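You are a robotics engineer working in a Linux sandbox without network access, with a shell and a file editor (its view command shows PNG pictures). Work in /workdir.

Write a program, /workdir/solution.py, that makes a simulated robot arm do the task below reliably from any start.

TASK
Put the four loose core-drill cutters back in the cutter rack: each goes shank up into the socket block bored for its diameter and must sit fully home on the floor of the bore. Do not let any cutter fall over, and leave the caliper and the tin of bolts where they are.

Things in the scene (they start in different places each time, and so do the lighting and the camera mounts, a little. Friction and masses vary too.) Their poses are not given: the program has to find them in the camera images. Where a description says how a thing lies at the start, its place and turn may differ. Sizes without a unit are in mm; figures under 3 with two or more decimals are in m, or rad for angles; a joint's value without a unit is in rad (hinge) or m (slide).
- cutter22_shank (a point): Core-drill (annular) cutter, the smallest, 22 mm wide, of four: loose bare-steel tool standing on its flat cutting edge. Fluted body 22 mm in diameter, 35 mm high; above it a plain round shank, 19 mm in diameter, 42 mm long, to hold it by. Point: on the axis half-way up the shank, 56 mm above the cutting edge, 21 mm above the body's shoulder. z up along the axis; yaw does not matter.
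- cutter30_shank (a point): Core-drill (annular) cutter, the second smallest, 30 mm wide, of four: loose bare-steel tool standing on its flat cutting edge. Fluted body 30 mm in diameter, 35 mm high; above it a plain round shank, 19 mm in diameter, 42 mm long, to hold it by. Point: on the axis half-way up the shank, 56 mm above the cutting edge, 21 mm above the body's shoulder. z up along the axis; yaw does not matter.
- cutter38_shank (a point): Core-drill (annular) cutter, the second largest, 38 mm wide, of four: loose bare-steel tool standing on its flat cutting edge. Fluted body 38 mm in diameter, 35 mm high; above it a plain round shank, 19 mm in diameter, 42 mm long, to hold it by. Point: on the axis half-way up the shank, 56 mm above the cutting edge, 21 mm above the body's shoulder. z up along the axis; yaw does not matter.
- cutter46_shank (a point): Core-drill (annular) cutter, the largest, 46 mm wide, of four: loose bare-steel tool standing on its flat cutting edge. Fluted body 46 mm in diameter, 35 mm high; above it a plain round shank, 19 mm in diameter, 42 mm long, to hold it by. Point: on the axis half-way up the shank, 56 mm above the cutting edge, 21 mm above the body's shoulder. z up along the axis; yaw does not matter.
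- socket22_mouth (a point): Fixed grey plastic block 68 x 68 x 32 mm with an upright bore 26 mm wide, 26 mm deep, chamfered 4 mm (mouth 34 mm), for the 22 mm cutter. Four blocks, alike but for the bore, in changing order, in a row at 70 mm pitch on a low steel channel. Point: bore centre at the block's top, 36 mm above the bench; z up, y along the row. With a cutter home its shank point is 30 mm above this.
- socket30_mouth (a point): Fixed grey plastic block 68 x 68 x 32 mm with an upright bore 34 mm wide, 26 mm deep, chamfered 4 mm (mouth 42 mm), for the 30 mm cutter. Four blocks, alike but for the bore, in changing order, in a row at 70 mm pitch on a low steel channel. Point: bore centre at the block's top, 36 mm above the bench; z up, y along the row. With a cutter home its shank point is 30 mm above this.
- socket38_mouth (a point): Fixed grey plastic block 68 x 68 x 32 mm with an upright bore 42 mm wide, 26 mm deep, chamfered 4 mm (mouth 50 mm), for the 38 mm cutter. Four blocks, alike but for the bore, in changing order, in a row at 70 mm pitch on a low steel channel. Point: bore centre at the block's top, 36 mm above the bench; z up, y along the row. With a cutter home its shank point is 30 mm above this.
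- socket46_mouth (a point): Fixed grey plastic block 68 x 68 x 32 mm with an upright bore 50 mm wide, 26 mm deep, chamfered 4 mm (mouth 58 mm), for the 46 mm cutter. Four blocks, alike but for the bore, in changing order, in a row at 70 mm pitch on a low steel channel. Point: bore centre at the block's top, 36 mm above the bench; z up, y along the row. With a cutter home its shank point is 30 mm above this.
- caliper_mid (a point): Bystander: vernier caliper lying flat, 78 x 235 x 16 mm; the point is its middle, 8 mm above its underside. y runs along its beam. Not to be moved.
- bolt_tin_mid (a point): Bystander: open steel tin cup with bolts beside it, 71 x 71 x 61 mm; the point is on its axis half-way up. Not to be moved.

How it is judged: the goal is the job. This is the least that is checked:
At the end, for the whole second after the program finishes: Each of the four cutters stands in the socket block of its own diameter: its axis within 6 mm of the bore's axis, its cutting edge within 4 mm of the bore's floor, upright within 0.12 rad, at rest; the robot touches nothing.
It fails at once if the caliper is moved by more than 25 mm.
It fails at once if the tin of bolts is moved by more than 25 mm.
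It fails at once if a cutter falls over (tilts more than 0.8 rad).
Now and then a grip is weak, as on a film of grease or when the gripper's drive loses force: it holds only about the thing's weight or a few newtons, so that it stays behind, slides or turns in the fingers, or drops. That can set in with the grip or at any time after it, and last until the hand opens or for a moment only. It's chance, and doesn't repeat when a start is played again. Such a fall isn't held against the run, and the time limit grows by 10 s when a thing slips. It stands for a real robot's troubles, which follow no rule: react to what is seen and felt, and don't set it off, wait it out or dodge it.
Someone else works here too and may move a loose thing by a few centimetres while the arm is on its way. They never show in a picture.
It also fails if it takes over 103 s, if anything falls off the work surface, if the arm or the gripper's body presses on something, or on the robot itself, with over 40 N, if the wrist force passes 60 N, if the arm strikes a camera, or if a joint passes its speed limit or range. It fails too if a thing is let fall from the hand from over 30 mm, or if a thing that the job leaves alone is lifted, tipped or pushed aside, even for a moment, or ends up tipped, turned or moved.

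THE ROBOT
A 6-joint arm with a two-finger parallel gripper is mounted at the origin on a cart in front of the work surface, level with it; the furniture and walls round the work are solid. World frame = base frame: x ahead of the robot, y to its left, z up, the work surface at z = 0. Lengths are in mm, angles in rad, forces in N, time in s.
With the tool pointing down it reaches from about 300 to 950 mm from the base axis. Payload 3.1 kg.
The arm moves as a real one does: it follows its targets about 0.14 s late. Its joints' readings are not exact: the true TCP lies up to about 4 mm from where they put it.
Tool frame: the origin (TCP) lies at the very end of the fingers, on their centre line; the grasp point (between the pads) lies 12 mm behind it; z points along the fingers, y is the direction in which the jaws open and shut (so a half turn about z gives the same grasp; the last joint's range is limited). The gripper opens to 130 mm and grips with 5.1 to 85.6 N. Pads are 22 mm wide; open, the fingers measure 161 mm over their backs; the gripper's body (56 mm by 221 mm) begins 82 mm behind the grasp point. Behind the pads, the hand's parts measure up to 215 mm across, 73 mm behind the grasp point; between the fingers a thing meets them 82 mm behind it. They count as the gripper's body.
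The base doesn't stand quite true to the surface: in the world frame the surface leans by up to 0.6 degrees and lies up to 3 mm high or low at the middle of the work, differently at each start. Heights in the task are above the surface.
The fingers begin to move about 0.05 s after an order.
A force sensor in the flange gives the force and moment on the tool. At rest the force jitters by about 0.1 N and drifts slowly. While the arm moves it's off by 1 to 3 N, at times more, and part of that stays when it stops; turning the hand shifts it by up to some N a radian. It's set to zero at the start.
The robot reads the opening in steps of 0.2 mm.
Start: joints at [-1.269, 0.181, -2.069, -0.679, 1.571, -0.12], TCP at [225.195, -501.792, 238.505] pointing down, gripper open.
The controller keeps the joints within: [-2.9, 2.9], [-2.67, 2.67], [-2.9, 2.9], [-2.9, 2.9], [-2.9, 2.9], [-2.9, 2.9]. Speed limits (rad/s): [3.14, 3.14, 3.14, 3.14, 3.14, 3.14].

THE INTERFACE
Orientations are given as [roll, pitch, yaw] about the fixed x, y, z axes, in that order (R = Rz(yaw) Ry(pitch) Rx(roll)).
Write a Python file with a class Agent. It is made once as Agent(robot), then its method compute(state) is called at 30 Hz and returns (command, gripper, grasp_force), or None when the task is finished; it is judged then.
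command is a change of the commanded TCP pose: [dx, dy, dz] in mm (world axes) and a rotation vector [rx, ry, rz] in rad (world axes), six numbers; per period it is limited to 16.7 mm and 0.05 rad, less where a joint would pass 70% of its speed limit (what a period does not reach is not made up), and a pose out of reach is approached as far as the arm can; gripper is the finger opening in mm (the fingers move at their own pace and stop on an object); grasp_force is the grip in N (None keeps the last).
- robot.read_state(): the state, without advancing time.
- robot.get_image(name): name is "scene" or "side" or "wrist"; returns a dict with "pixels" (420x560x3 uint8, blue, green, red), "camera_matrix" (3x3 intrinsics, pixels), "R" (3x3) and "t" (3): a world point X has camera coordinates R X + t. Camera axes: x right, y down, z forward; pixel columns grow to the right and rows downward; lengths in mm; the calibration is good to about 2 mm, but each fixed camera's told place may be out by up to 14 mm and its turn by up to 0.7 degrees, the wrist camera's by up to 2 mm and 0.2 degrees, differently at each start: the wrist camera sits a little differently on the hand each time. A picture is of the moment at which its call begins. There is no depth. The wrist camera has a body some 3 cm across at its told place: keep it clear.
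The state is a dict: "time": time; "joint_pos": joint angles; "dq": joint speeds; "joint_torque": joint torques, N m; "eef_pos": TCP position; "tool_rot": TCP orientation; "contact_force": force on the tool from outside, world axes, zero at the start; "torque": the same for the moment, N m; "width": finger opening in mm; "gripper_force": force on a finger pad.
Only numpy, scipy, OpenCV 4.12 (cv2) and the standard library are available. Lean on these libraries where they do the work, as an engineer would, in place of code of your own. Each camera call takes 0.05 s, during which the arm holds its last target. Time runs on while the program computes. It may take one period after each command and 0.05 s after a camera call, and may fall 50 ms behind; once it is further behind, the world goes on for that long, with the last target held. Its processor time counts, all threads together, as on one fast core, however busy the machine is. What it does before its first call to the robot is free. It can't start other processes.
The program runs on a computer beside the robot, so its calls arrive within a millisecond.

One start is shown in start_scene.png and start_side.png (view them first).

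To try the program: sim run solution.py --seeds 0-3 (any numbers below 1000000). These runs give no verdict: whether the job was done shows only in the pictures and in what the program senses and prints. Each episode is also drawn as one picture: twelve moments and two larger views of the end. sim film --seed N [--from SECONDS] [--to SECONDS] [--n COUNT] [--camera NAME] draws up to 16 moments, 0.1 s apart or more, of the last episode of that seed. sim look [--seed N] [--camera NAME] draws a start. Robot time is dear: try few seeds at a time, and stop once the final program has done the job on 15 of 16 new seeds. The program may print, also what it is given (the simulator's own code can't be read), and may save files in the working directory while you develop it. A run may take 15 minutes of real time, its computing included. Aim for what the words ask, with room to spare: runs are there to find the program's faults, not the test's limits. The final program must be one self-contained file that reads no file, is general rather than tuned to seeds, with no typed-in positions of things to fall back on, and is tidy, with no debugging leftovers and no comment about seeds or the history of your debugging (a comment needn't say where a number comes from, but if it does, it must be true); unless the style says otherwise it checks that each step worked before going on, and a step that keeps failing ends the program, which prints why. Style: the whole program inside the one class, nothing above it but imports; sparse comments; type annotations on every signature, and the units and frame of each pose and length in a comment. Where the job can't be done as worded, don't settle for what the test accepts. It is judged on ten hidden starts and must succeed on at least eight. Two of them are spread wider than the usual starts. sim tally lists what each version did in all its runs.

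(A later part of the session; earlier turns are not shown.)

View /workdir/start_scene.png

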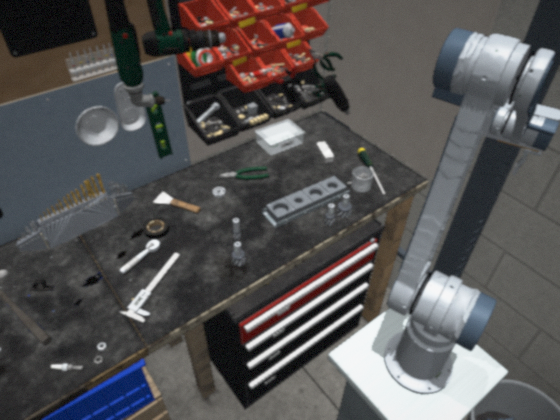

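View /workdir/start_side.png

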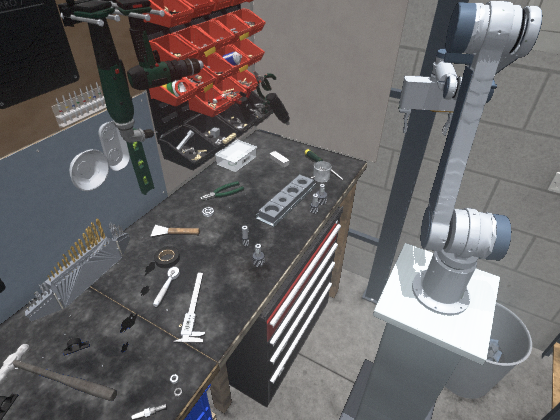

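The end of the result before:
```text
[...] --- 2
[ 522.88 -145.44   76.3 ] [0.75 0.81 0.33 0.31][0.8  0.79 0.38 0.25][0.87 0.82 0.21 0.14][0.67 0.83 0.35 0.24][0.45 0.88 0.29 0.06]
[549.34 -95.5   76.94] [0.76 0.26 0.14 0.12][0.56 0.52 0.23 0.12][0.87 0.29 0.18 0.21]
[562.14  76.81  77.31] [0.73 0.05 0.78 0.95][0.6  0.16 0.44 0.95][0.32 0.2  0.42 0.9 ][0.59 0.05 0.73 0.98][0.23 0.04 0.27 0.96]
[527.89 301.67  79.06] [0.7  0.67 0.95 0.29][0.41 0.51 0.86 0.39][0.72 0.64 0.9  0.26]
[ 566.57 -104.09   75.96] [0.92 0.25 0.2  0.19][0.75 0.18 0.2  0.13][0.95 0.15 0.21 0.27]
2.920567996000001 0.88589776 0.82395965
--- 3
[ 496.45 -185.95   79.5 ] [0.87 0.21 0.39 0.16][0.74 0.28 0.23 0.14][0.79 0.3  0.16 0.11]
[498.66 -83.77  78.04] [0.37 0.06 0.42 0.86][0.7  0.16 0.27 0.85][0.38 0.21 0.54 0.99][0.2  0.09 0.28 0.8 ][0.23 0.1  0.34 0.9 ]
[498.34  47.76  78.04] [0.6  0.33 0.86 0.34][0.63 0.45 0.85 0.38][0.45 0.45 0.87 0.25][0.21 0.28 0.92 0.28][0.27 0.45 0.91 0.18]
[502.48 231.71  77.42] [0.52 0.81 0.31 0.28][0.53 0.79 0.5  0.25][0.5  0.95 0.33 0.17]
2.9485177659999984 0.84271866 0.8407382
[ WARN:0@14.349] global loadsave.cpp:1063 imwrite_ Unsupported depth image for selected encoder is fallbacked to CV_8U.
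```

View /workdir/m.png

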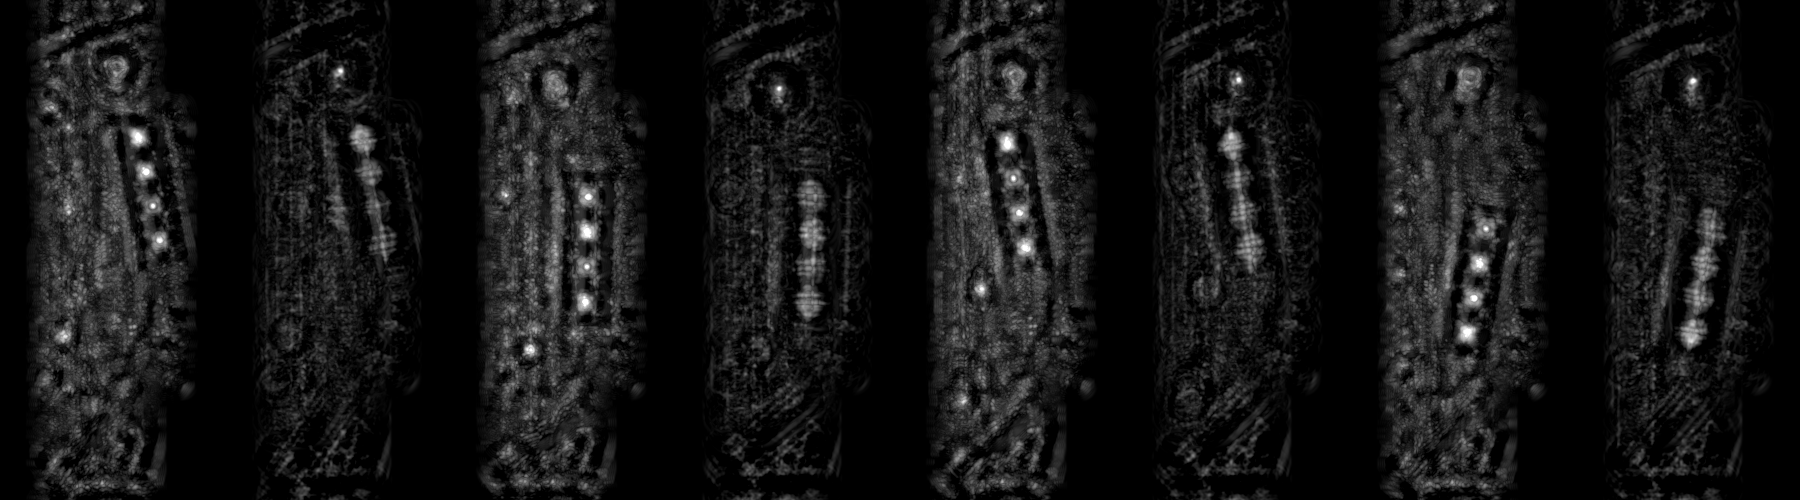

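```bash
cd /workdir; cat > solution.py <<'E'
from collections.abc import Callable, Generator
from itertools import combinations
from types import SimpleNamespace
from typing import Any

import cv2
import numpy as np
from scipy.ndimage import gaussian_filter1d
from scipy.optimize import least_squares, linear_sum_assignment
from scipy.spatial.transform import Rotation


class Agent:
    """Racks four core-drill cutters, guided by the wrist camera and the force sensor.

    Lengths are in mm, angles in rad, forces in N and times in s. Points and yaws are in the
    world frame unless a comment says otherwise. A cutter's place is the centre of its top face.
    """

    Steps = Generator[tuple, None, Any]
    View = SimpleNamespace

    SIZES = (22, 30, 38, 46)  # body diameters, mm
    LENGTH, SHANK_LENGTH, SHANK_RADIUS, HOLE_RADIUS = 77.0, 42.0, 9.5, 3.1  # cutter, mm
    RACK_HEIGHT, BORE_DEPTH, CHAMFER, PLAY = 36.0, 26.0, 4.0, 2.0  # rack, mm; PLAY is radial
    ROW = np.array([-105.0, -35.0, 35.0, 105.0])  # bores along the rack from its middle, mm
    RACK_HALF = np.array([40.0, 146.0])  # half width and half length with the channel, mm
    TIN_RADIUS, TIN_HEIGHT = 35.5, 61.0  # mm
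    AREA = np.array([[420.0, -460.0], [800.0, 460.0]])  # searched part of the bench, world xy, mm
    SURVEY = [(485, y, 245) for y in (-320, -160, 0, 160, 320)] + [
        (610, y, 245) for y in (240, 80, -80, -240)]  # TCP viewpoints, world, mm
    CLEAR_ROWS, FINGER_ROW = 326, 245  # picture rows above the hand's body and above the fingers
    TRAVEL = 112.0  # TCP height above the bench with an empty hand, mm
    CARRY_LOW, CARRY_HIGH = 47.0, 100.0  # cutting edge above the bench, mm
    GRIP_DEPTH = 30.0  # TCP below the cutter's top, mm
    OPEN, RELEASE = 48.0, 36.0  # finger openings, mm
    GRIP, TOUCH = 20.0, 5.0  # N
    PERIOD = 1 / 30
    TRIES = 5

    def __init__(self, robot: Any) -> None:
        cv2.setNumThreads(1)
        self.robot = robot
        self.state: dict = {}
        self.target = np.zeros(3)  # commanded TCP, world, mm
        self.attitude = Rotation.identity()  # commanded tool orientation, world
        self.opening = 130.0  # mm
        self.plane = np.zeros(3)  # bench height in mm = plane @ (1, x, y), world
        self.cutters: dict[int, np.ndarray] = {}  # top centres, world, mm
        self.sockets: dict[int, np.ndarray] = {}  # mouth centres, world, mm
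        self.rack = np.zeros(3)  # middle (world xy, mm) and yaw
        self.tin: np.ndarray | None = None  # world xy, mm
        self.held = np.zeros(3)  # top of the gripped cutter, wrist camera frame, mm
        angles = np.arange(48) * np.pi / 24
        self.spokes = np.c_[np.cos(angles), np.sin(angles), 0 * angles]
        self.steps = self.job()

    def compute(self, state: dict) -> tuple | None:
        self.state = state
        return next(self.steps, None)

    # ---- The job

    def job(self) -> Steps:
        self.sync()
        try:
            yield from self.survey()
            tries = dict.fromkeys(self.SIZES, 0)
            while loose := [size for size in self.SIZES if not self.is_home(size)]:
                size = min(loose, key=self.effort)
                tries[size] += 1
                if tries[size] > self.TRIES:
                    raise RuntimeError(f"cutter {size} is not home after {self.TRIES} tries")
                if (yield from self.pick(size)):
                    yield from self.deliver(size)
                    yield from self.inspect(size)
            self.say("all four cutters are home")
        except RuntimeError as error:
            self.say(f"giving up: {error}")
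        yield from self.move([*self.target[:2], max(self.target[2], 150.0)])

    def survey(self) -> Steps:
        views = []
        for viewpoint in self.SURVEY:
            yield from self.move(viewpoint, yaw=0.0, speed=450)
            views.append(self.look())
        self.opening = self.OPEN
        tracks = self.track_tops(views, self.LENGTH)
        if len(tracks) < len(self.SIZES):
            raise RuntimeError(f"only {len(tracks)} standing cutters were found")
        tracks = tracks[:len(self.SIZES)]
        bench = [self.triangulate(t) - [0, 0, self.LENGTH] for t in tracks if len(t) > 1]
        self.fit_bench(bench)
        self.find_rack(views)
        self.fit_bench(bench + [m - [0, 0, self.RACK_HEIGHT] for m in self.sockets.values()])
        self.find_tin(views)
        tops = [[(view, self.at_height(view, p, self.LENGTH)) for view, p in t] for t in tracks]
        scores = [np.mean([self.size_scores(view, p) for view, p in t], axis=0) for t in tops]
        for i, j in zip(*linear_sum_assignment(scores, maximize=True)):
            self.cutters[self.SIZES[j]] = np.mean([p for _, p in tops[i]], axis=0)

    def pick(self, size: int) -> Steps:
        """Grips the shank; False if the cutter was not where it was expected."""
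        self.opening = self.OPEN
        for _ in range(4):
            top, yaw = self.cutters[size], self.grip_yaw(size)
            hover = max(self.bench(top) + self.TRAVEL, top[2] + 25)
            yield from self.move([*top[:2], hover], yaw)
            if size not in self.refresh(self.look()):
                yield from self.search(size)
                return False
            if np.linalg.norm(self.cutters[size] - top) < 6:
                break
            self.say(f"cutter {size} has moved")
        else:
            return False

        for depth in (-8.0, self.GRIP_DEPTH):
            top = self.cutters[size]
            blocked = yield from self.move(top - [0, 0, depth], speed=110, stop=self.feeler(10))
            seen = self.top_near(self.look(), top, 8)
            if blocked or seen is None or np.linalg.norm(seen - top) > 4:
                self.say(f"cutter {size} is not between the fingers")
                yield from self.rise()
                return False
            self.cutters[size] = seen

        yield from self.fingers(2 * self.SHANK_RADIUS + 6)
        yield from self.fingers(0.0)
        view = self.look()
        seen = self.top_near(view, self.cutters[size], 8)
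        if seen is None or not self.gripping():
            self.say(f"the grip on cutter {size} failed")
            yield from self.let_go()
            return False
        self.cutters[size] = seen
        self.held = view.R @ seen + view.t
        return True

    def deliver(self, size: int) -> Steps:
        """Carries the gripped cutter to its bore, or sets it down if it slips on the way."""
        start = self.cutters[size]
        hang = self.target[2] - (start[2] - self.LENGTH)  # TCP above the cutting edge, mm
        route, height, _ = self.route(size)
        route = np.c_[route, [self.bench(p) + height + hang for p in route]]
        route[:, :2] += self.target[:2] - start[:2]
        route[:, 2] = np.maximum(route[:, 2], self.target[2] + 10)

        slipped = yield from self.move(route[0], speed=90, stop=self.slip_watch(), settle=False)
        if not slipped:
            slipped = yield from self.follow(route, self.rack[2], 170, self.slip_watch())
        view = self.look()
        slide = self.slide(view)
        if slipped or slide is None or slide > 2:
            self.say(f"cutter {size} slipped")
            self.cutters[size] = np.r_[self.held_top(view)[:2], start[2]]
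            if slide is None:
                yield from self.let_go()
                return
            if self.bench_is_free(size):
                yield from self.lower(self.bench(self.target) + hang, slide + 4)
                yield from self.let_go()
                return
            yield from self.move(self.target + [0, 0, slide], speed=90)
            yield from self.move(route[-1] + [0, 0, slide], self.rack[2], speed=120)
            hang += slide
        yield from self.insert(size, hang)
        self.cutters[size] = self.home(size)
        yield from self.let_go()

    def insert(self, size: int, hang: float) -> Steps:
        """hang: TCP above the cutting edge, mm."""
        if self.target[2] > self.sockets[size][2] + hang + 20:
            yield from self.move([*self.target[:2], self.sockets[size][2] + hang + 11], speed=120)
        view = self.look()
        self.sockets[size] = mouth = self.mouth_under_hand(view, size)
        shift = (mouth - self.held_top(view))[:2]
        yield from self.move([*(self.target[:2] + shift), mouth[2] + hang + 4], speed=60)
        floor = mouth[2] - self.BORE_DEPTH + hang  # TCP height with the cutter home
        for _ in range(5):
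            rest = self.force()
            inside = [*self.target[:2], mouth[2] + hang - 8]
            if not (yield from self.move(inside, speed=25, stop=self.feeler(self.TOUCH + 2))):
                break
            push = (self.force() - rest)[:2]
            self.say(f"cutter {size} touched the rim")
            aside = 1.5 * push / max(np.linalg.norm(push), 2.0)
            yield from self.move(np.array(self.state["eef_pos"]) + [*aside, 3], speed=40)
        yield from self.lower(floor, 4)

    def inspect(self, size: int) -> Steps:
        """Finds out where the cutter ended up after the hand let go."""
        if size not in self.refresh(self.look()) or not self.is_home(size):
            yield from self.search(size)
        self.say(f"cutter {size} is {'home' if self.is_home(size) else 'not home yet'}")

    def search(self, size: int) -> Steps:
        """Looks for a lost cutter, at any height, round the place where it was last."""
        x, y, _ = self.cutters[size]
        others = [p for other, p in self.cutters.items() if other != size]
        views = []
        for dx, dy in ((-25, -50), (-25, 50), (-90, 0), (40, 0)):
            yield from self.move([x + dx, y + dy, 190], yaw=0.0)
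            views.append(self.look())
            tops = [self.triangulate(t) for t in self.track_tops(views, 90.0) if len(t) > 1]
            tops = [p for p in tops if np.linalg.norm((p - others)[:, :2], axis=1).min() > 15]
            if tops:
                self.cutters[size] = min(tops, key=lambda p: np.hypot(p[0] - x, p[1] - y))
                return
        raise RuntimeError(f"cutter {size} is no longer standing near where it was")

    def say(self, text: str) -> None:
        print(f"{self.state['time']:5.1f} s: {text}")

    # ---- Layout and planning

    def bench(self, point: np.ndarray) -> float:
        return float(self.plane @ [1, point[0], point[1]])

    def fit_bench(self, points: list[np.ndarray]) -> None:
        """Least squares, with the slopes held towards level where the points leave them open."""
        rows = [[1, x, y] for x, y, _ in points] + [[0, 150, 0], [0, 0, 150], [0.01, 0, 0]]
        self.plane = np.linalg.lstsq(rows, [z for *_, z in points] + [0, 0, 0], rcond=None)[0]

    def home(self, size: int) -> np.ndarray:
        return self.sockets[size] + [0, 0, self.LENGTH - self.BORE_DEPTH]

    def is_home(self, size: int) -> bool:
        error = self.cutters[size] - self.home(size)
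        return np.linalg.norm(error[:2]) < self.PLAY + 2 and abs(error[2]) < 4

    def effort(self, size: int) -> float:
        return self.route(size)[2] + 0.3 * np.linalg.norm(self.cutters[size] - self.target)

    def rack_gap(self, points: np.ndarray) -> np.ndarray:
        """Distance of world xy points outside the rack's outline, mm; negative inside."""
        cos, sin = np.cos(self.rack[2]), np.sin(self.rack[2])
        local = (points - self.rack[:2]) @ np.array([[cos, -sin], [sin, cos]])
        return (np.abs(local) - self.RACK_HALF).max(axis=-1)

    def obstacle_gap(self, points: np.ndarray, size: int, bodies: bool = False) -> np.ndarray:
        """Distance of world xy points from the tin and the other cutters, mm.

        A cutter on the bench counts with its shank alone unless bodies is set.
        """
        discs = [(p[:2], other / 2 if bodies or self.rack_gap(p[:2]) < 0 else self.SHANK_RADIUS)
                 for other, p in self.cutters.items() if other != size]
        if self.tin is not None:
            discs.append((self.tin, self.TIN_RADIUS + (15 if bodies else 2)))
        return np.min([np.linalg.norm(points - c, axis=-1) - r for c, r in discs], axis=0)

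    def bench_is_free(self, size: int) -> bool:
        spot = self.cutters[size][:2]
        return min(self.rack_gap(spot), self.obstacle_gap(spot, size, True)) > size / 2 + 2

    def grip_yaw(self, size: int) -> float:
        """The yaw nearest the rack's that leaves the open fingers room."""
        turns = np.radians(np.arange(-90, 91, 10))
        yaws = self.rack[2] + turns
        corners = np.array([x + 1j * side * (self.OPEN / 2 + y)  # tool xy, mm
                            for x in (-12, 0, 12) for y in (0, 10, 20) for side in (-1, 1)])
        spots = np.exp(1j * yaws)[:, None] * corners
        points = self.cutters[size][:2] + np.stack([spots.real, spots.imag], axis=-1)
        room = self.obstacle_gap(points, size).min(axis=1)
        return float(yaws[np.argmax(np.minimum(room, 25) - 4 * np.abs(turns))])

    def route(self, size: int) -> tuple[np.ndarray, float, float]:
        """Bezier curve to the bore (world xy, mm), carrying height (mm) and cost.

        The cutter goes low, round the obstacles; over them only if there is no such way.
        """
        start, end = self.cutters[size][:2], self.sockets[size][:2]
        handles = np.vstack([r * self.spokes[::4, :2] for r in (15, 70, 140)])
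        u = np.linspace(0, 1, 40)[:, None]
        curves = ((1 - u) ** 2 * ((1 + 2 * u) * start + 3 * u * handles[:, None, None])
                  + u ** 2 * ((3 - 2 * u) * end + 3 * (1 - u) * handles[None, :, None]))
        curves = curves.reshape(-1, len(u), 2)
        gap = self.obstacle_gap(curves, size) - size / 2
        legs = np.diff(curves, axis=1)
        toll = 1 + (self.rack_gap(curves) < size / 2) + (np.maximum(40 - gap, 0) / 15) ** 2
        bends = np.linalg.norm(np.diff(legs, axis=1), axis=-1).sum(axis=1)
        cost = (np.linalg.norm(legs, axis=-1) * toll[:, 1:]).sum(axis=1) + 4 * bends
        cost[gap.min(axis=1) < min(10, gap[0, 0] - 0.5)] = np.inf
        cost[curves[..., 0].min(axis=1) < min(self.AREA[0, 0] + 40, start[0] - 0.5)] = np.inf
        if np.isinf(cost.min()):
            return start + u * (end - start), self.CARRY_HIGH, 1e4
        return curves[cost.argmin()], self.CARRY_LOW, cost.min()

    # ---- Motion and touch

    def sync(self) -> None:
        self.target = np.array(self.state["eef_pos"], float)
        self.attitude = Rotation.from_euler("xyz", self.state["tool_rot"])

    def command(self, position: np.ndarray, attitude: Rotation) -> tuple:
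        step = np.r_[position - self.target, (attitude * self.attitude.inv()).as_rotvec()]
        self.target, self.attitude = position, attitude
        return step, self.opening, self.GRIP

    def wait(self, periods: int) -> Steps:
        for _ in range(periods):
            yield self.command(self.target, self.attitude)

    def settle(self) -> Steps:
        yield from self.wait(6)
        for _ in range(20):
            if np.abs(self.state["dq"]).max() < 0.015:
                break
            yield from self.wait(1)

    def move(self, goal: Any, yaw: float | None = None, speed: float = 400,
             stop: Callable[[], bool] | None = None, settle: bool = True) -> Steps:
        """Straight move to a world point, mm."""
        path = np.array([self.target, goal], float)
        return (yield from self.follow(path, yaw, speed, stop, settle))

    def follow(self, path: np.ndarray, yaw: float | None, speed: float,
               stop: Callable[[], bool] | None = None, settle: bool = True) -> Steps:
        """Moves along world points (mm) at up to speed (mm/s); True if stop cut it short."""
        first = self.attitude
        last = first if yaw is None else Rotation.from_euler("xyz", [np.pi, 0, yaw])
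        turn = (last * first.inv()).as_rotvec()
        marks = np.r_[0, np.cumsum(np.linalg.norm(np.diff(path, axis=0), axis=1))]
        cruise = max(marks[-1] / speed, np.linalg.norm(turn) / 1.2, 0.1)
        ramp = np.hanning(int(np.clip(speed / 35, 2, 12)) + 2)[1:-1]
        pace = np.convolve(np.ones(int(np.ceil(cruise / self.PERIOD))), ramp)
        for share in np.cumsum(pace) / pace.sum():
            position = np.array([np.interp(share * marks[-1], marks, axis) for axis in path.T])
            yield self.command(position, Rotation.from_rotvec(share * turn) * first)
            if stop and stop():
                yield from self.settle()
                return True
        if settle:
            yield from self.settle()
        if settle and stop is None:
            self.sync()
            if yaw is not None and (last * self.attitude.inv()).magnitude() > 0.005:
                yield from self.follow(np.array([self.target, path[-1]]), yaw, speed, lambda: False)
        return bool(settle and stop and stop())

    def rise(self) -> Steps:
        height = max(self.bench(self.target) + self.TRAVEL, self.target[2] + self.GRIP_DEPTH + 25)
        yield from self.move([*self.target[:2], height], speed=200)

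    def lower(self, expected: float, doubt: float) -> Steps:
        """Sets the cutter down by feel, which should be at a TCP height of expected +- doubt, mm."""
        touch = self.feeler(self.TOUCH)
        near = [*self.target[:2], min(expected + doubt, self.target[2])]
        if not (yield from self.move(near, speed=60, stop=touch)):
            yield from self.move([*near[:2], expected - 4], speed=10, stop=self.feeler(self.TOUCH))

    def fingers(self, opening: float) -> Steps:
        self.opening = opening
        yield from self.wait(4)
        for _ in range(45):
            before = self.state["width"]
            yield from self.wait(2)
            if abs(self.state["width"] - before) < 0.3:
                break

    def let_go(self) -> Steps:
        yield from self.fingers(self.RELEASE)
        yield from self.rise()

    def force(self) -> np.ndarray:
        return np.array(self.state["contact_force"], float)

    def feeler(self, limit: float) -> Callable[[], bool]:
        rest = self.force()
        return lambda: bool(np.linalg.norm(self.force() - rest) > limit)

    def gripping(self) -> bool:
        return abs(self.state["width"] - 2 * self.SHANK_RADIUS) < 3

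    def slip_watch(self) -> Callable[[], bool]:
        bump = self.feeler(15)
        due = self.state["time"] + 0.15

        def slipped() -> bool:
            nonlocal due
            if bump() or not self.gripping():
                return True
            if self.state["time"] < due:
                return False
            due = self.state["time"] + 0.2
            slide = self.slide(self.look())
            return slide is None or slide > 2

        return slipped

    # ---- Camera geometry

    def look(self) -> View:
        image = self.robot.get_image("wrist")
        rotation, shift = np.array(image["R"]), np.array(image["t"])  # world to camera, mm
        grey = cv2.cvtColor(image["pixels"], cv2.COLOR_BGR2GRAY)[:self.CLEAR_ROWS].astype(np.float32)
        return SimpleNamespace(R=rotation, t=shift, eye=-rotation.T @ shift, grey=grey,
                               log=np.log(grey + 10), tops=None,
                               P=np.array(image["camera_matrix"]) @ np.c_[rotation, shift])

    @staticmethod
    def project(view: View, points: np.ndarray) -> np.ndarray:
        pixels = points @ view.P[:, :3].T + view.P[:, 3]
        return pixels[..., :2] / pixels[..., 2:]

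    def sample(self, view: View, image: np.ndarray, points: np.ndarray) -> np.ndarray:
        pixels = self.project(view, points).astype(np.float32).reshape(-1, points.shape[-2], 2)
        values = cv2.remap(image, pixels, None, cv2.INTER_LINEAR, borderValue=np.nan)
        return values.reshape(points.shape[:-1])

    @staticmethod
    def rectify(view: View, image: np.ndarray, corner: np.ndarray, extent: np.ndarray,
                cell: float) -> tuple[np.ndarray, np.ndarray]:
        """Map of the level plane through corner (world, mm), columns along x, and its valid cells."""
        warp = np.c_[view.P[:, :2] * cell, view.P @ np.r_[corner, 1]]
        shape = tuple(int(length / cell) + 1 for length in extent)
        flags = cv2.WARP_INVERSE_MAP | cv2.INTER_LINEAR
        valid = cv2.warpPerspective(np.ones_like(image), warp, shape, flags=flags) > 0.99
        return cv2.warpPerspective(image, warp, shape, None, flags, cv2.BORDER_REPLICATE), valid

    @staticmethod
    def at_level(view: View, point: np.ndarray, z: float) -> np.ndarray:
        """Slides a world point along its line of sight to the world height z, mm."""
        return view.eye + (point - view.eye) * (z - view.eye[2]) / (point[2] - view.eye[2])

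    def at_height(self, view: View, point: np.ndarray, height: float) -> np.ndarray:
        return self.at_level(view, point, self.bench(point) + height)

    def in_sight(self, view: View, point: np.ndarray, margin: float) -> bool:
        """margin: pixels kept clear of the picture's edges and the fingers."""
        column, row = self.project(view, point)
        return margin < column < view.grey.shape[1] - margin and margin < row < self.FINGER_ROW - margin

    @staticmethod
    def triangulate(sightings: list[tuple[View, np.ndarray]]) -> np.ndarray:
        rows, values = [], []
        for view, point in sightings:
            ray = point - view.eye
            rows.append(np.eye(3) - np.outer(ray, ray) / (ray @ ray))
            values.append(rows[-1] @ point)
        return np.linalg.lstsq(np.vstack(rows), np.hstack(values), rcond=None)[0]

    def fit_circle(self, view: View, centre: np.ndarray, radius: float, reach: float,
                   spokes: np.ndarray, slack: float) -> np.ndarray | None:
        """Centre (world, mm) of a level circle that is darker inside than outside.

        Its edge is sought within reach of radius; slack is the doubt in the radius, all mm.
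        """
        radii = radius + np.arange(-reach, reach + 0.01, 0.25)
        profiles = self.sample(view, view.grey, centre + spokes[:, None] * radii[:, None])
        slopes = np.nan_to_num(gaussian_filter1d(profiles, 1.5, order=1, mode="nearest"))
        peak = slopes[:, 1:-1].argmax(axis=1) + 1
        before, best, after = (slopes[np.arange(len(spokes)), peak + k] for k in (-1, 0, 1))
        sharp = (best > 0.5) & (best > before) & (best > after)
        if sharp.mean() < 0.5:
            return None
        found = radii[peak] + 0.125 * (before - after) / np.minimum(before - 2 * best + after, -1e-6)
        edge = (spokes[:, :2] * found[:, None])[sharp]
        fit = least_squares(
            lambda q: np.r_[np.linalg.norm(edge - q[:2], axis=1) - radius - q[2], 0.3 * q[2] / slack],
            np.zeros(3), loss="soft_l1", f_scale=0.15, xtol=1e-3, ftol=1e-3)
        return centre + [*fit.x[:2], 0] if np.median(np.abs(fit.fun)) < 0.4 else None

    # ---- Seeing cutters

    def find_tops(self, view: View, centre: np.ndarray, reach: Any) -> list[np.ndarray]:
        """Shank tops (bright rings round a dark hole) within reach of centre; world, mm."""
        half = np.broadcast_to(reach, 2) + 14.0
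        corner = centre - [*half, 0]
        flat, valid = self.rectify(view, view.log, corner, 2 * half, 1.0)
        flat = cv2.GaussianBlur(flat, (0, 0), 0.7)
        inner = (flat.shape[1] - 28, flat.shape[0] - 28)
        middle = (np.array(flat.shape[::-1]) - 1) / 2

        def around(radius: float) -> np.ndarray:
            return np.array([cv2.getRectSubPix(flat, inner, tuple(middle + radius * spoke))
                             for spoke in self.spokes[::4, :2]])

        ring = np.minimum(around(5.3), around(7.3))
        hole = ring.min(axis=0) - cv2.blur(flat, (3, 3))[14:-14, 14:-14]
        outline = np.clip((ring - around(12.0)) / 0.3, -1, 1).mean(axis=0)
        valid = cv2.erode(valid.astype(np.uint8), np.ones((15, 15)))[14:-14, 14:-14]
        score = np.sqrt(np.clip(hole / 0.3, 0, 1)) * np.clip(outline + 0.3, 0, 1) * valid
        score = cv2.GaussianBlur(score, (0, 0), 0.8)
        rows, columns = np.nonzero((score > 0.4) & (score == cv2.dilate(score, np.ones((15, 15)))))
        tops = [self.fit_circle(view, corner + [x + 14, y + 14, 0], self.HOLE_RADIUS, 2.0, self.spokes, 1.0)
                for x, y in zip(columns, rows)]
        return [top for top in tops if top is not None]

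    def top_near(self, view: View, expected: np.ndarray, reach: float) -> np.ndarray | None:
        tops = self.find_tops(view, expected, reach)
        return min(tops, key=lambda top: np.linalg.norm(top - expected), default=None)

    def track_tops(self, views: list[View], z: float) -> list[list[tuple[View, np.ndarray]]]:
        """Sightings grouped by cutter, best attested first; z is a guess of the tops' world height, mm."""
        tracks: list[list] = []
        for view in views:
            if view.tops is None:
                view.tops = self.find_tops(view, np.r_[view.eye[:2] - [25, 0], z], (130, 270))
            for top in view.tops:
                for track in tracks:
                    joined = track + [(view, top)]
                    point = self.triangulate(joined)
                    miss = max(np.linalg.norm(self.at_level(v, p, point[2]) - point) for v, p in joined)
                    if track[-1][0] is not view and miss < 3 and abs(point[2] - z) < 12 + 2 * (z - self.LENGTH):
                        track.append((view, top))
                        break
                else:
                    tracks.append([(view, top)])

        def support(track: list) -> float:
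            last, top = track[-1]
            later = views[[id(view) for view in views].index(id(last)) + 1:]
            return min(len(track), 2) - 1.5 * sum(self.in_sight(view, top, 20) for view in later)

        return sorted(tracks, key=support, reverse=True)

    def refresh(self, view: View) -> set[int]:
        """Updates the places of the cutters near the hand and returns those that were seen."""
        level = self.bench(self.target) + self.LENGTH
        tops = self.find_tops(view, np.r_[self.target[:2], level + 5], 130)
        if not tops:
            return set()
        places = np.array([[self.at_level(view, top, self.cutters[size][2]) for top in tops]
                           for size in self.SIZES])
        moved = np.linalg.norm(places - [[self.cutters[size]] for size in self.SIZES], axis=-1)
        seen = set()
        for i, j in zip(*linear_sum_assignment(np.sqrt(np.minimum(moved, 75)))):
            if moved[i, j] < 75:
                self.cutters[self.SIZES[i]] = places[i, j]
                seen.add(self.SIZES[i])
        return seen

    def size_scores(self, view: View, top: np.ndarray) -> np.ndarray:
        """Share of each size's shoulder outline that shows as an edge."""
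        shoulder = top - [0, 0, self.SHANK_LENGTH]
        radii = np.array(self.SIZES[1:])[:, None] / 2 + np.arange(-1.5, 1, 0.6)
        points = shoulder + self.spokes * radii[..., None, None]
        pixel = np.linalg.norm(shoulder - view.eye) / 400  # mm
        across, along = (np.abs(self.sample(view, view.log, points + pixel * way)
                                - self.sample(view, view.log, points - pixel * way))
                         for way in (self.spokes, np.roll(self.spokes, 12, axis=0)))
        edge = np.nan_to_num(np.clip((across - 2 * along) / 0.12, 0, 1)).max(axis=1)
        shank = self.at_level(view, top, shoulder[2]) - shoulder
        outline = points[:, 2] - shoulder
        up = np.clip(outline @ shank / (shank @ shank + 1e-9), 0, 1)
        shown = np.linalg.norm(outline - up[..., None] * shank, axis=-1) > self.SHANK_RADIUS + 1 + 2 * up
        # The smallest shoulder merges with the shank's outline, so it gets a neutral score.
        return np.r_[0.55, (edge * shown).sum(axis=1) / shown.sum(axis=1)]

    def held_top(self, view: View) -> np.ndarray:
        return view.R.T @ (self.held - view.t)

    def slide(self, view: View) -> float | None:
        """How far the gripped cutter has slid down in the fingers, mm; None if it is gone."""
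        expected = self.held_top(view)
        seen = self.top_near(view, expected, 18) if self.gripping() else None
        if seen is None:
            return None
        sight = expected - view.eye
        return float(np.linalg.norm(seen - expected) * abs(sight[2]) / np.linalg.norm(sight[:2]))

    # ---- Seeing the rack and the tin

    def circle_maps(self, view: View, corner: np.ndarray, extent: np.ndarray, cell: float,
                    radii: Any) -> np.ndarray:
        """How well a level circle of each radius (mm) round each map cell follows the edges."""
        flat, valid = self.rectify(view, view.log[:self.FINGER_ROW], corner, extent, cell)
        gx, gy = cv2.Sobel(flat, -1, 1, 0) / 8, cv2.Sobel(flat, -1, 0, 1) / 8
        weight = valid / (gx ** 2 + gy ** 2 + (0.01 * cell) ** 2)
        cos2, sin2 = (gx ** 2 - gy ** 2) * weight, 2 * gx * gy * weight
        maps = []
        for radius in radii:
            half = int(radius / cell) + 2
            y, x = np.mgrid[-half:half + 1, -half:half + 1] * cell
            ring = np.exp(-0.5 * ((np.hypot(x, y) - radius) / (0.7 * cell)) ** 2)
            ring = ring / ring.sum() * np.exp(2j * np.arctan2(y, x))
            maps.append(cv2.filter2D(cos2, -1, ring.real, borderType=cv2.BORDER_CONSTANT)
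                        + cv2.filter2D(sin2, -1, ring.imag, borderType=cv2.BORDER_CONSTANT))
        return np.array(maps)

    def bench_map(self, views: list[View], height: float, radii: Any) -> tuple[np.ndarray, np.ndarray]:
        """Best circle score over the searched area at a height (mm), and the cells' world xy, mm."""
        low, high = self.AREA
        corner = np.r_[low, self.bench((low + high) / 2) + height]
        score = np.max([self.circle_maps(view, corner, high - low, 2.5, radii) for view in views], axis=(0, 1))
        return score, low + 2.5 * np.dstack(np.indices(score.shape)[::-1])

    def find_rack(self, views: list[View]) -> None:
        bores = np.array(self.SIZES) / 2 + self.PLAY
        score, cells = self.bench_map(views, self.RACK_HEIGHT, bores + self.CHAMFER)
        score = cv2.dilate(score, np.ones((2, 2)))
        shape, middle = score.shape[::-1], (np.array(score.shape[::-1]) - 1) / 2
        yaws = np.radians(np.arange(-90, 90, 1.5))
        rows = [np.outer(self.ROW, [-np.sin(yaw), np.cos(yaw)]) for yaw in yaws]
        votes = np.array([sum(cv2.getRectSubPix(score, shape, tuple(middle + bore / 2.5)) for bore in row)
                          for row in rows])
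        best, row, column = np.unravel_index(votes.argmax(), votes.shape)

        table, places = [], []
        for guess in cells[row, column] + rows[best]:
            guess = np.r_[guess, self.bench(guess) + self.RACK_HEIGHT]
            near = [view for view in views if self.in_sight(view, guess, 25)]
            near = sorted(near, key=lambda view: np.linalg.norm(view.eye - guess))[:3]
            if not near:
                raise RuntimeError("the rack was not found")
            corner, extent = guess - [42, 42, 0], np.array([84, 84])
            maps = np.array([
                self.circle_maps(view, corner, extent, 1.0, bores + self.CHAMFER)
                + self.circle_maps(view, corner - [0, 0, self.CHAMFER], extent, 1.0, bores)
                for view in near])[..., 34:51, 34:51]
            table.append(maps.max(axis=(2, 3)).mean(axis=0))
            places.append([[(view, guess + [*np.subtract(cv2.minMaxLoc(m)[3], 8), 0])
                            for view, m in zip(near, maps[:, j])] for j in range(len(bores))])

        order = linear_sum_assignment(table, maximize=True)[1]
        sightings = [(self.ROW[i], view, self.fit_circle(view, p, bores[j] + self.CHAMFER, 1.75, self.spokes, 0.3))
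                     for i, j in enumerate(order) for view, p in places[i][j]]
        sightings = [sighting for sighting in sightings if sighting[2] is not None]
        if min(table[i][j] for i, j in enumerate(order)) < 0.7 or len(sightings) < 4:
            raise RuntimeError("the rack's bores were not recognised")

        def mouth(pose: np.ndarray, along: float) -> np.ndarray:
            """pose: the rack's middle (world xy, mm), its yaw and its height above the bench, mm."""
            spot = pose[:2] + along * np.array([-np.sin(pose[2]), np.cos(pose[2])])
            return np.r_[spot, self.bench(spot) + pose[3]]

        def misses(pose: np.ndarray) -> np.ndarray:
            return np.ravel([self.at_level(view, p, mouth(pose, along)[2]) - mouth(pose, along)
                             for along, view, p in sightings])

        pose = least_squares(misses, [*cells[row, column], yaws[best], self.RACK_HEIGHT], loss="soft_l1").x
        self.rack = pose[:3]
        self.sockets = {self.SIZES[j]: mouth(pose, self.ROW[i]) for i, j in enumerate(order)}

    def find_tin(self, views: list[View]) -> None:
        score, cells = self.bench_map(views, self.TIN_HEIGHT, [self.TIN_RADIUS - 0.5])
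        score[self.rack_gap(cells) < 20] = 0
        if score.max() > 0.4:
            self.tin = cells[np.unravel_index(score.argmax(), score.shape)]

    def mouth_under_hand(self, view: View, size: int) -> np.ndarray:
        """Re-measures a mouth (world, mm) from the arc that the gripped cutter leaves in sight."""
        mouth = self.sockets[size]
        ahead = (view.eye - mouth)[:2] / np.linalg.norm((view.eye - mouth)[:2])
        arc = self.spokes[self.spokes[:, :2] @ ahead > 0.15]
        seen = self.fit_circle(view, mouth, size / 2 + self.PLAY + self.CHAMFER, 2.5, arc, 0.02)
        return mouth if seen is None else seen
E
cat > dev_tail.py <<'E'


import pickle, time
np.set_printoptions(precision=2, suppress=True, linewidth=160)
Base = Agent
class Agent(Base):
    def __init__(s, robot):
        s.ims=[]; s.log=[]; s.notes=[]
        class R:
            def get_image(_, n):
                im=robot.get_image(n); s.ims.append((s.state['time'], im)); return im
            def read_state(_): return robot.read_state()
        super().__init__(R())
    def compute(s, st):
        s.log.append((st, s.target.copy(), s.opening))
        try: out=super().compute(st)
        except Exception:
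            import traceback; print(traceback.format_exc()); out=None
        if out is None or st['time']>101 and not hasattr(s,'dumped'):
            s.dumped=1
            name='data/r_%d_%d.pkl'%tuple(s.rack[:2]) if s.sockets else 'data/r_fail%d.pkl'%(time.time()%10000)
            pickle.dump((s.ims,s.log,s.sockets,s.plane),open(name,'wb')); print(name)
        return out
    def survey(s):
        yield from super().survey()
        s.say(f'plane {s.plane*[1,1000,1000]} rack {s.rack} tin {s.tin}\n   cut {s.cutters}\n   soc {s.sockets}')
    def mouth_under_hand(s, view, size):
        m=super().mouth_under_hand(view,size); s.say(f'   mouth corr {m-s.sockets[size]} held err {(m-s.held_top(view))[:2]} slide {s.slide(view)}'); return m
    def lower(s,e,d):
        yield from super().lower(e,d); s.say(f"   lowered {s.state['eef_pos'][2]-e:.2f} tgt {s.target[2]-e:.2f} F {s.force()}")
    def pick(s,size):
        a=s.cutters[size]; ok=yield from super().pick(size); s.say(f"   pick {size} {ok} d {s.cutters[size]-a} w {s.state['width']} yaw {s.state['tool_rot'][2]:.2f} off {s.cutters[size]-s.state['eef_pos']} h {s.route(size)[1]}"); return ok
    def inspect(s,size):
        yield from super().inspect(size); s.say(f"   home err {s.cutters[size]-s.home(size)}")
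E
cat > dev.sh <<'E'
cat solution.py dev_tail.py $2 > dev.py; sim run dev.py --seeds $1
E
sh dev.sh 0-1
```

```text
seed 0: ran (63.22 s, 1.98 s of it while the program computed)
  peaks (forces smoothed over 0.04 s; joint_speed as a share of its limit): {'wrist_N': 9.57, 'joint_speed': 0.31}
  printed:
     10.2 s: plane [2.02 4.73 4.52] rack [ 697.53 -123.61   -0.19] tin [ 632.5 -357.5]
       cut {46: array([ 501.17, -286.41,   80.09]), 22: array([536.96, -90.82,  81.15]), 38: array([528.59, 171.86,  82.3 ]), 30: array([498.05, 255.5 ,  82.53])}
       soc {46: array([ 677.2 , -226.62,   40.38]), 38: array([ 690.76, -157.94,   40.72]), 22: array([704.31, -89.27,  41.07]), 30: array([717.86, -20.59,  41.42])}
     15.5 s:    pick 22 True d [ 1.54 -2.14 -0.  ] w 18.444 yaw -0.19 off [ 0.73 -1.7  30.59] h 47.0
     17.9 s:    mouth corr [0.13 0.07 0.  ] held err [ 0.1  -0.61] slide 0.10987964205724622
     20.7 s:    lowered -0.79 tgt -2.50 F [-6.17 -0.96  8.27]
     24.4 s: cutter 22 is home
     24.4 s:    home err [ 0.63  0.16 -1.22]
     27.7 s:    pick 46 True d [ 1.47 -1.49  0.  ] w 18.444 yaw -0.19 off [ 0.12 -1.59 31.26] h 47.0
     28.5 s: cutter 46 slipped
     31.5 s: cutter 46 is not home yet
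     31.5 s:    home err [-178.58  -51.44  -12.27]
     34.4 s:    pick 46 True d [ 0.93 -0.76  0.  ] w 18.444 yaw -0.20 off [-1.23 -1.23 30.41] h 47.0
     35.3 s: cutter 46 slipped
     38.3 s: cutter 46 is not home yet
     38.3 s:    home err [-179.38  -35.78  -11.98]
     41.3 s:    pick 46 True d [ 0.9  -0.81  0.  ] w 18.444 yaw -0.20 off [-1.17 -1.23 30.41] h 47.0
     42.2 s: cutter 46 slipped
     45.1 s: cutter 46 is not home yet
     45.1 s:    home err [-180.69  -21.13  -12.12]
     48.1 s:    pick 46 True d [ 0.85 -0.73  0.  ] w 18.444 yaw -0.20 off [-1.22 -1.21 30.4 ] h 47.0
     49.0 s: cutter 46 slipped
     51.9 s: cutter 46 is not home yet
     51.9 s:    home err [-181.3    -4.48  -12.18]
     54.9 s:    pick 46 True d [ 0.84 -0.74 -0.  ] w 18.444 yaw -0.20 off [-1.17 -1.24 30.4 ] h 47.0
     56.1 s: cutter 46 slipped
     58.2 s:    lowered -1.61 tgt -3.19 F [-7.32  0.3   9.35]
     61.2 s: cutter 46 is not home yet
     61.2 s:    home err [-171.71   -5.93  -12.2 ]
     61.2 s: giving up: cutter 46 is not home after 5 tries
    data/r_697_-123.pkl
seed 1: stopped at 85.10 s: the program stopped with an error, or used up its computing time (85.1 s, 1.8 s of it while the program computed)
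  peaks (forces smoothed over 0.04 s; joint_speed as a share of its limit): {'wrist_N': 9.67, 'joint_speed': 0.27}
  printed:
    Traceback (most recent call last):
      File "/workdir/dev.py", line 670, in compute
        pickle.dump((s.ims,s.log,s.sockets,s.plane),open(name,'wb')); print(name)
        ~~~~~~~~~~~^^^^^^^^^^^^^^^^^^^^^^^^^^^^^^^^^^^^^^^^^^^^^^^^^
    OSError: [Errno 27] File too large
     10.3 s: plane [ 1.89 -0.15 -3.1 ] rack [652.27  60.28   0.18] tin [ 635. -340.]
       cut {22: array([ 495.83, -185.99,   79.39]), 46: array([498.36, -83.98,  79.08]), 38: array([497.73,  47.62,  78.67]), 30: array([502.21, 231.29,  78.1 ])}
       soc {22: array([670.56, -43.12,  37.92]), 38: array([658.37,  25.81,  37.71]), 30: array([646.18,  94.74,  37.5 ]), 46: array([633.99, 163.67,  37.28])}
     15.9 s:    pick 38 True d [1.8  1.13 0.  ] w 18.444 yaw 0.18 off [ 1.05  0.77 30.63] h 47.0
     16.8 s: cutter 38 slipped
     17.7 s:    lowered 4.94 tgt 5.02 F [1.74 5.06 3.04]
     20.7 s: cutter 38 is not home yet
     20.7 s:    home err [-160.08   22.23  -10.63]
     23.8 s:    pick 38 True d [0.73 1.56 0.  ] w 18.444 yaw 0.17 off [ 0.65  0.83 30.62] h 47.0
     24.7 s: cutter 38 slipped
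     26.5 s:    lowered -1.34 tgt -2.55 F [-0.67  4.25  9.34]
     29.5 s: cutter 38 is not home yet
     29.5 s:    home err [-158.54   23.4   -10.49]
     32.6 s:    pick 38 True d [0.81 2.25 0.  ] w 18.444 yaw 0.17 off [ 0.76  0.77 30.71] h 47.0
     33.5 s: cutter 38 slipped
     35.3 s:    lowered -2.24 tgt -2.23 F [1.6  4.59 2.46]
     38.3 s: cutter 38 is not home yet
     38.3 s:    home err [-158.08   24.58  -10.55]
     41.4 s:    pick 38 True d [ 0.75  1.57 -0.  ] w 18.444 yaw 0.17 off [ 0.67  0.83 30.61] h 47.0
     43.8 s:    mouth corr [0.49 0.43 0.  ] held err [0.7  1.31] slide 0.1058736392823329
     46.6 s:    lowered -1.74 tgt -3.50 F [-0.71  4.13  8.11]
     47.8 s: cutter 38 is home
     47.8 s:    home err [1.77 1.32 0.  ]
     51.2 s:    pick 30 True d [1.14 1.74 0.  ] w 18.444 yaw 0.17 off [ 0.72  0.87 30.28] h 47.0
     52.1 s: cutter 30 slipped
     55.0 s: cutter 30 is not home yet
     55.0 s:    home err [-143.67  133.92  -10.35]
     58.0 s:    pick 30 True d [0.58 1.67 0.  ] w 18.444 yaw 0.17 off [ 0.82  0.82 30.67] h 47.0
     58.7 s: cutter 30 slipped
     61.2 s:    lowered -4.63 tgt -4.00 F [1.07 5.18 2.2 ]
     64.3 s: cutter 30 is not home yet
     64.3 s:    home err [-144.69  134.97  -10.58]
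     67.4 s:    pick 30 True d [0.5  1.74 0.  ] w 18.444 yaw 0.18 off [ 0.82  0.81 30.67] h 47.0
     68.1 s: cutter 30 slipped
     71.0 s: cutter 30 is not home yet
     71.0 s:    home err [-144.91  130.64  -10.36]
     74.1 s:    pick 30 True d [ 0.61  1.65 -0.  ] w 18.444 yaw 0.17 off [ 0.81  0.82 30.65] h 47.0
     74.8 s: cutter 30 slipped
     77.8 s: cutter 30 is not home yet
     77.8 s:    home err [-145.37  127.14  -10.56]
     80.8 s:    pick 30 True d [ 0.53  1.58 -0.  ] w 18.444 yaw 0.17 off [ 0.87  0.85 30.71] h 47.0
     81.5 s: cutter 30 slipped
     84.4 s: cutter 30 is not home yet
     84.4 s:    home err [-146.03  124.25  -10.29]
     84.4 s: giving up: cutter 30 is not home after 5 tries
seed 0 drawn, picture: /workdir/pics/film_7_0.png
seed 1 drawn, picture: /workdir/pics/film_7_1.png
2 run
```

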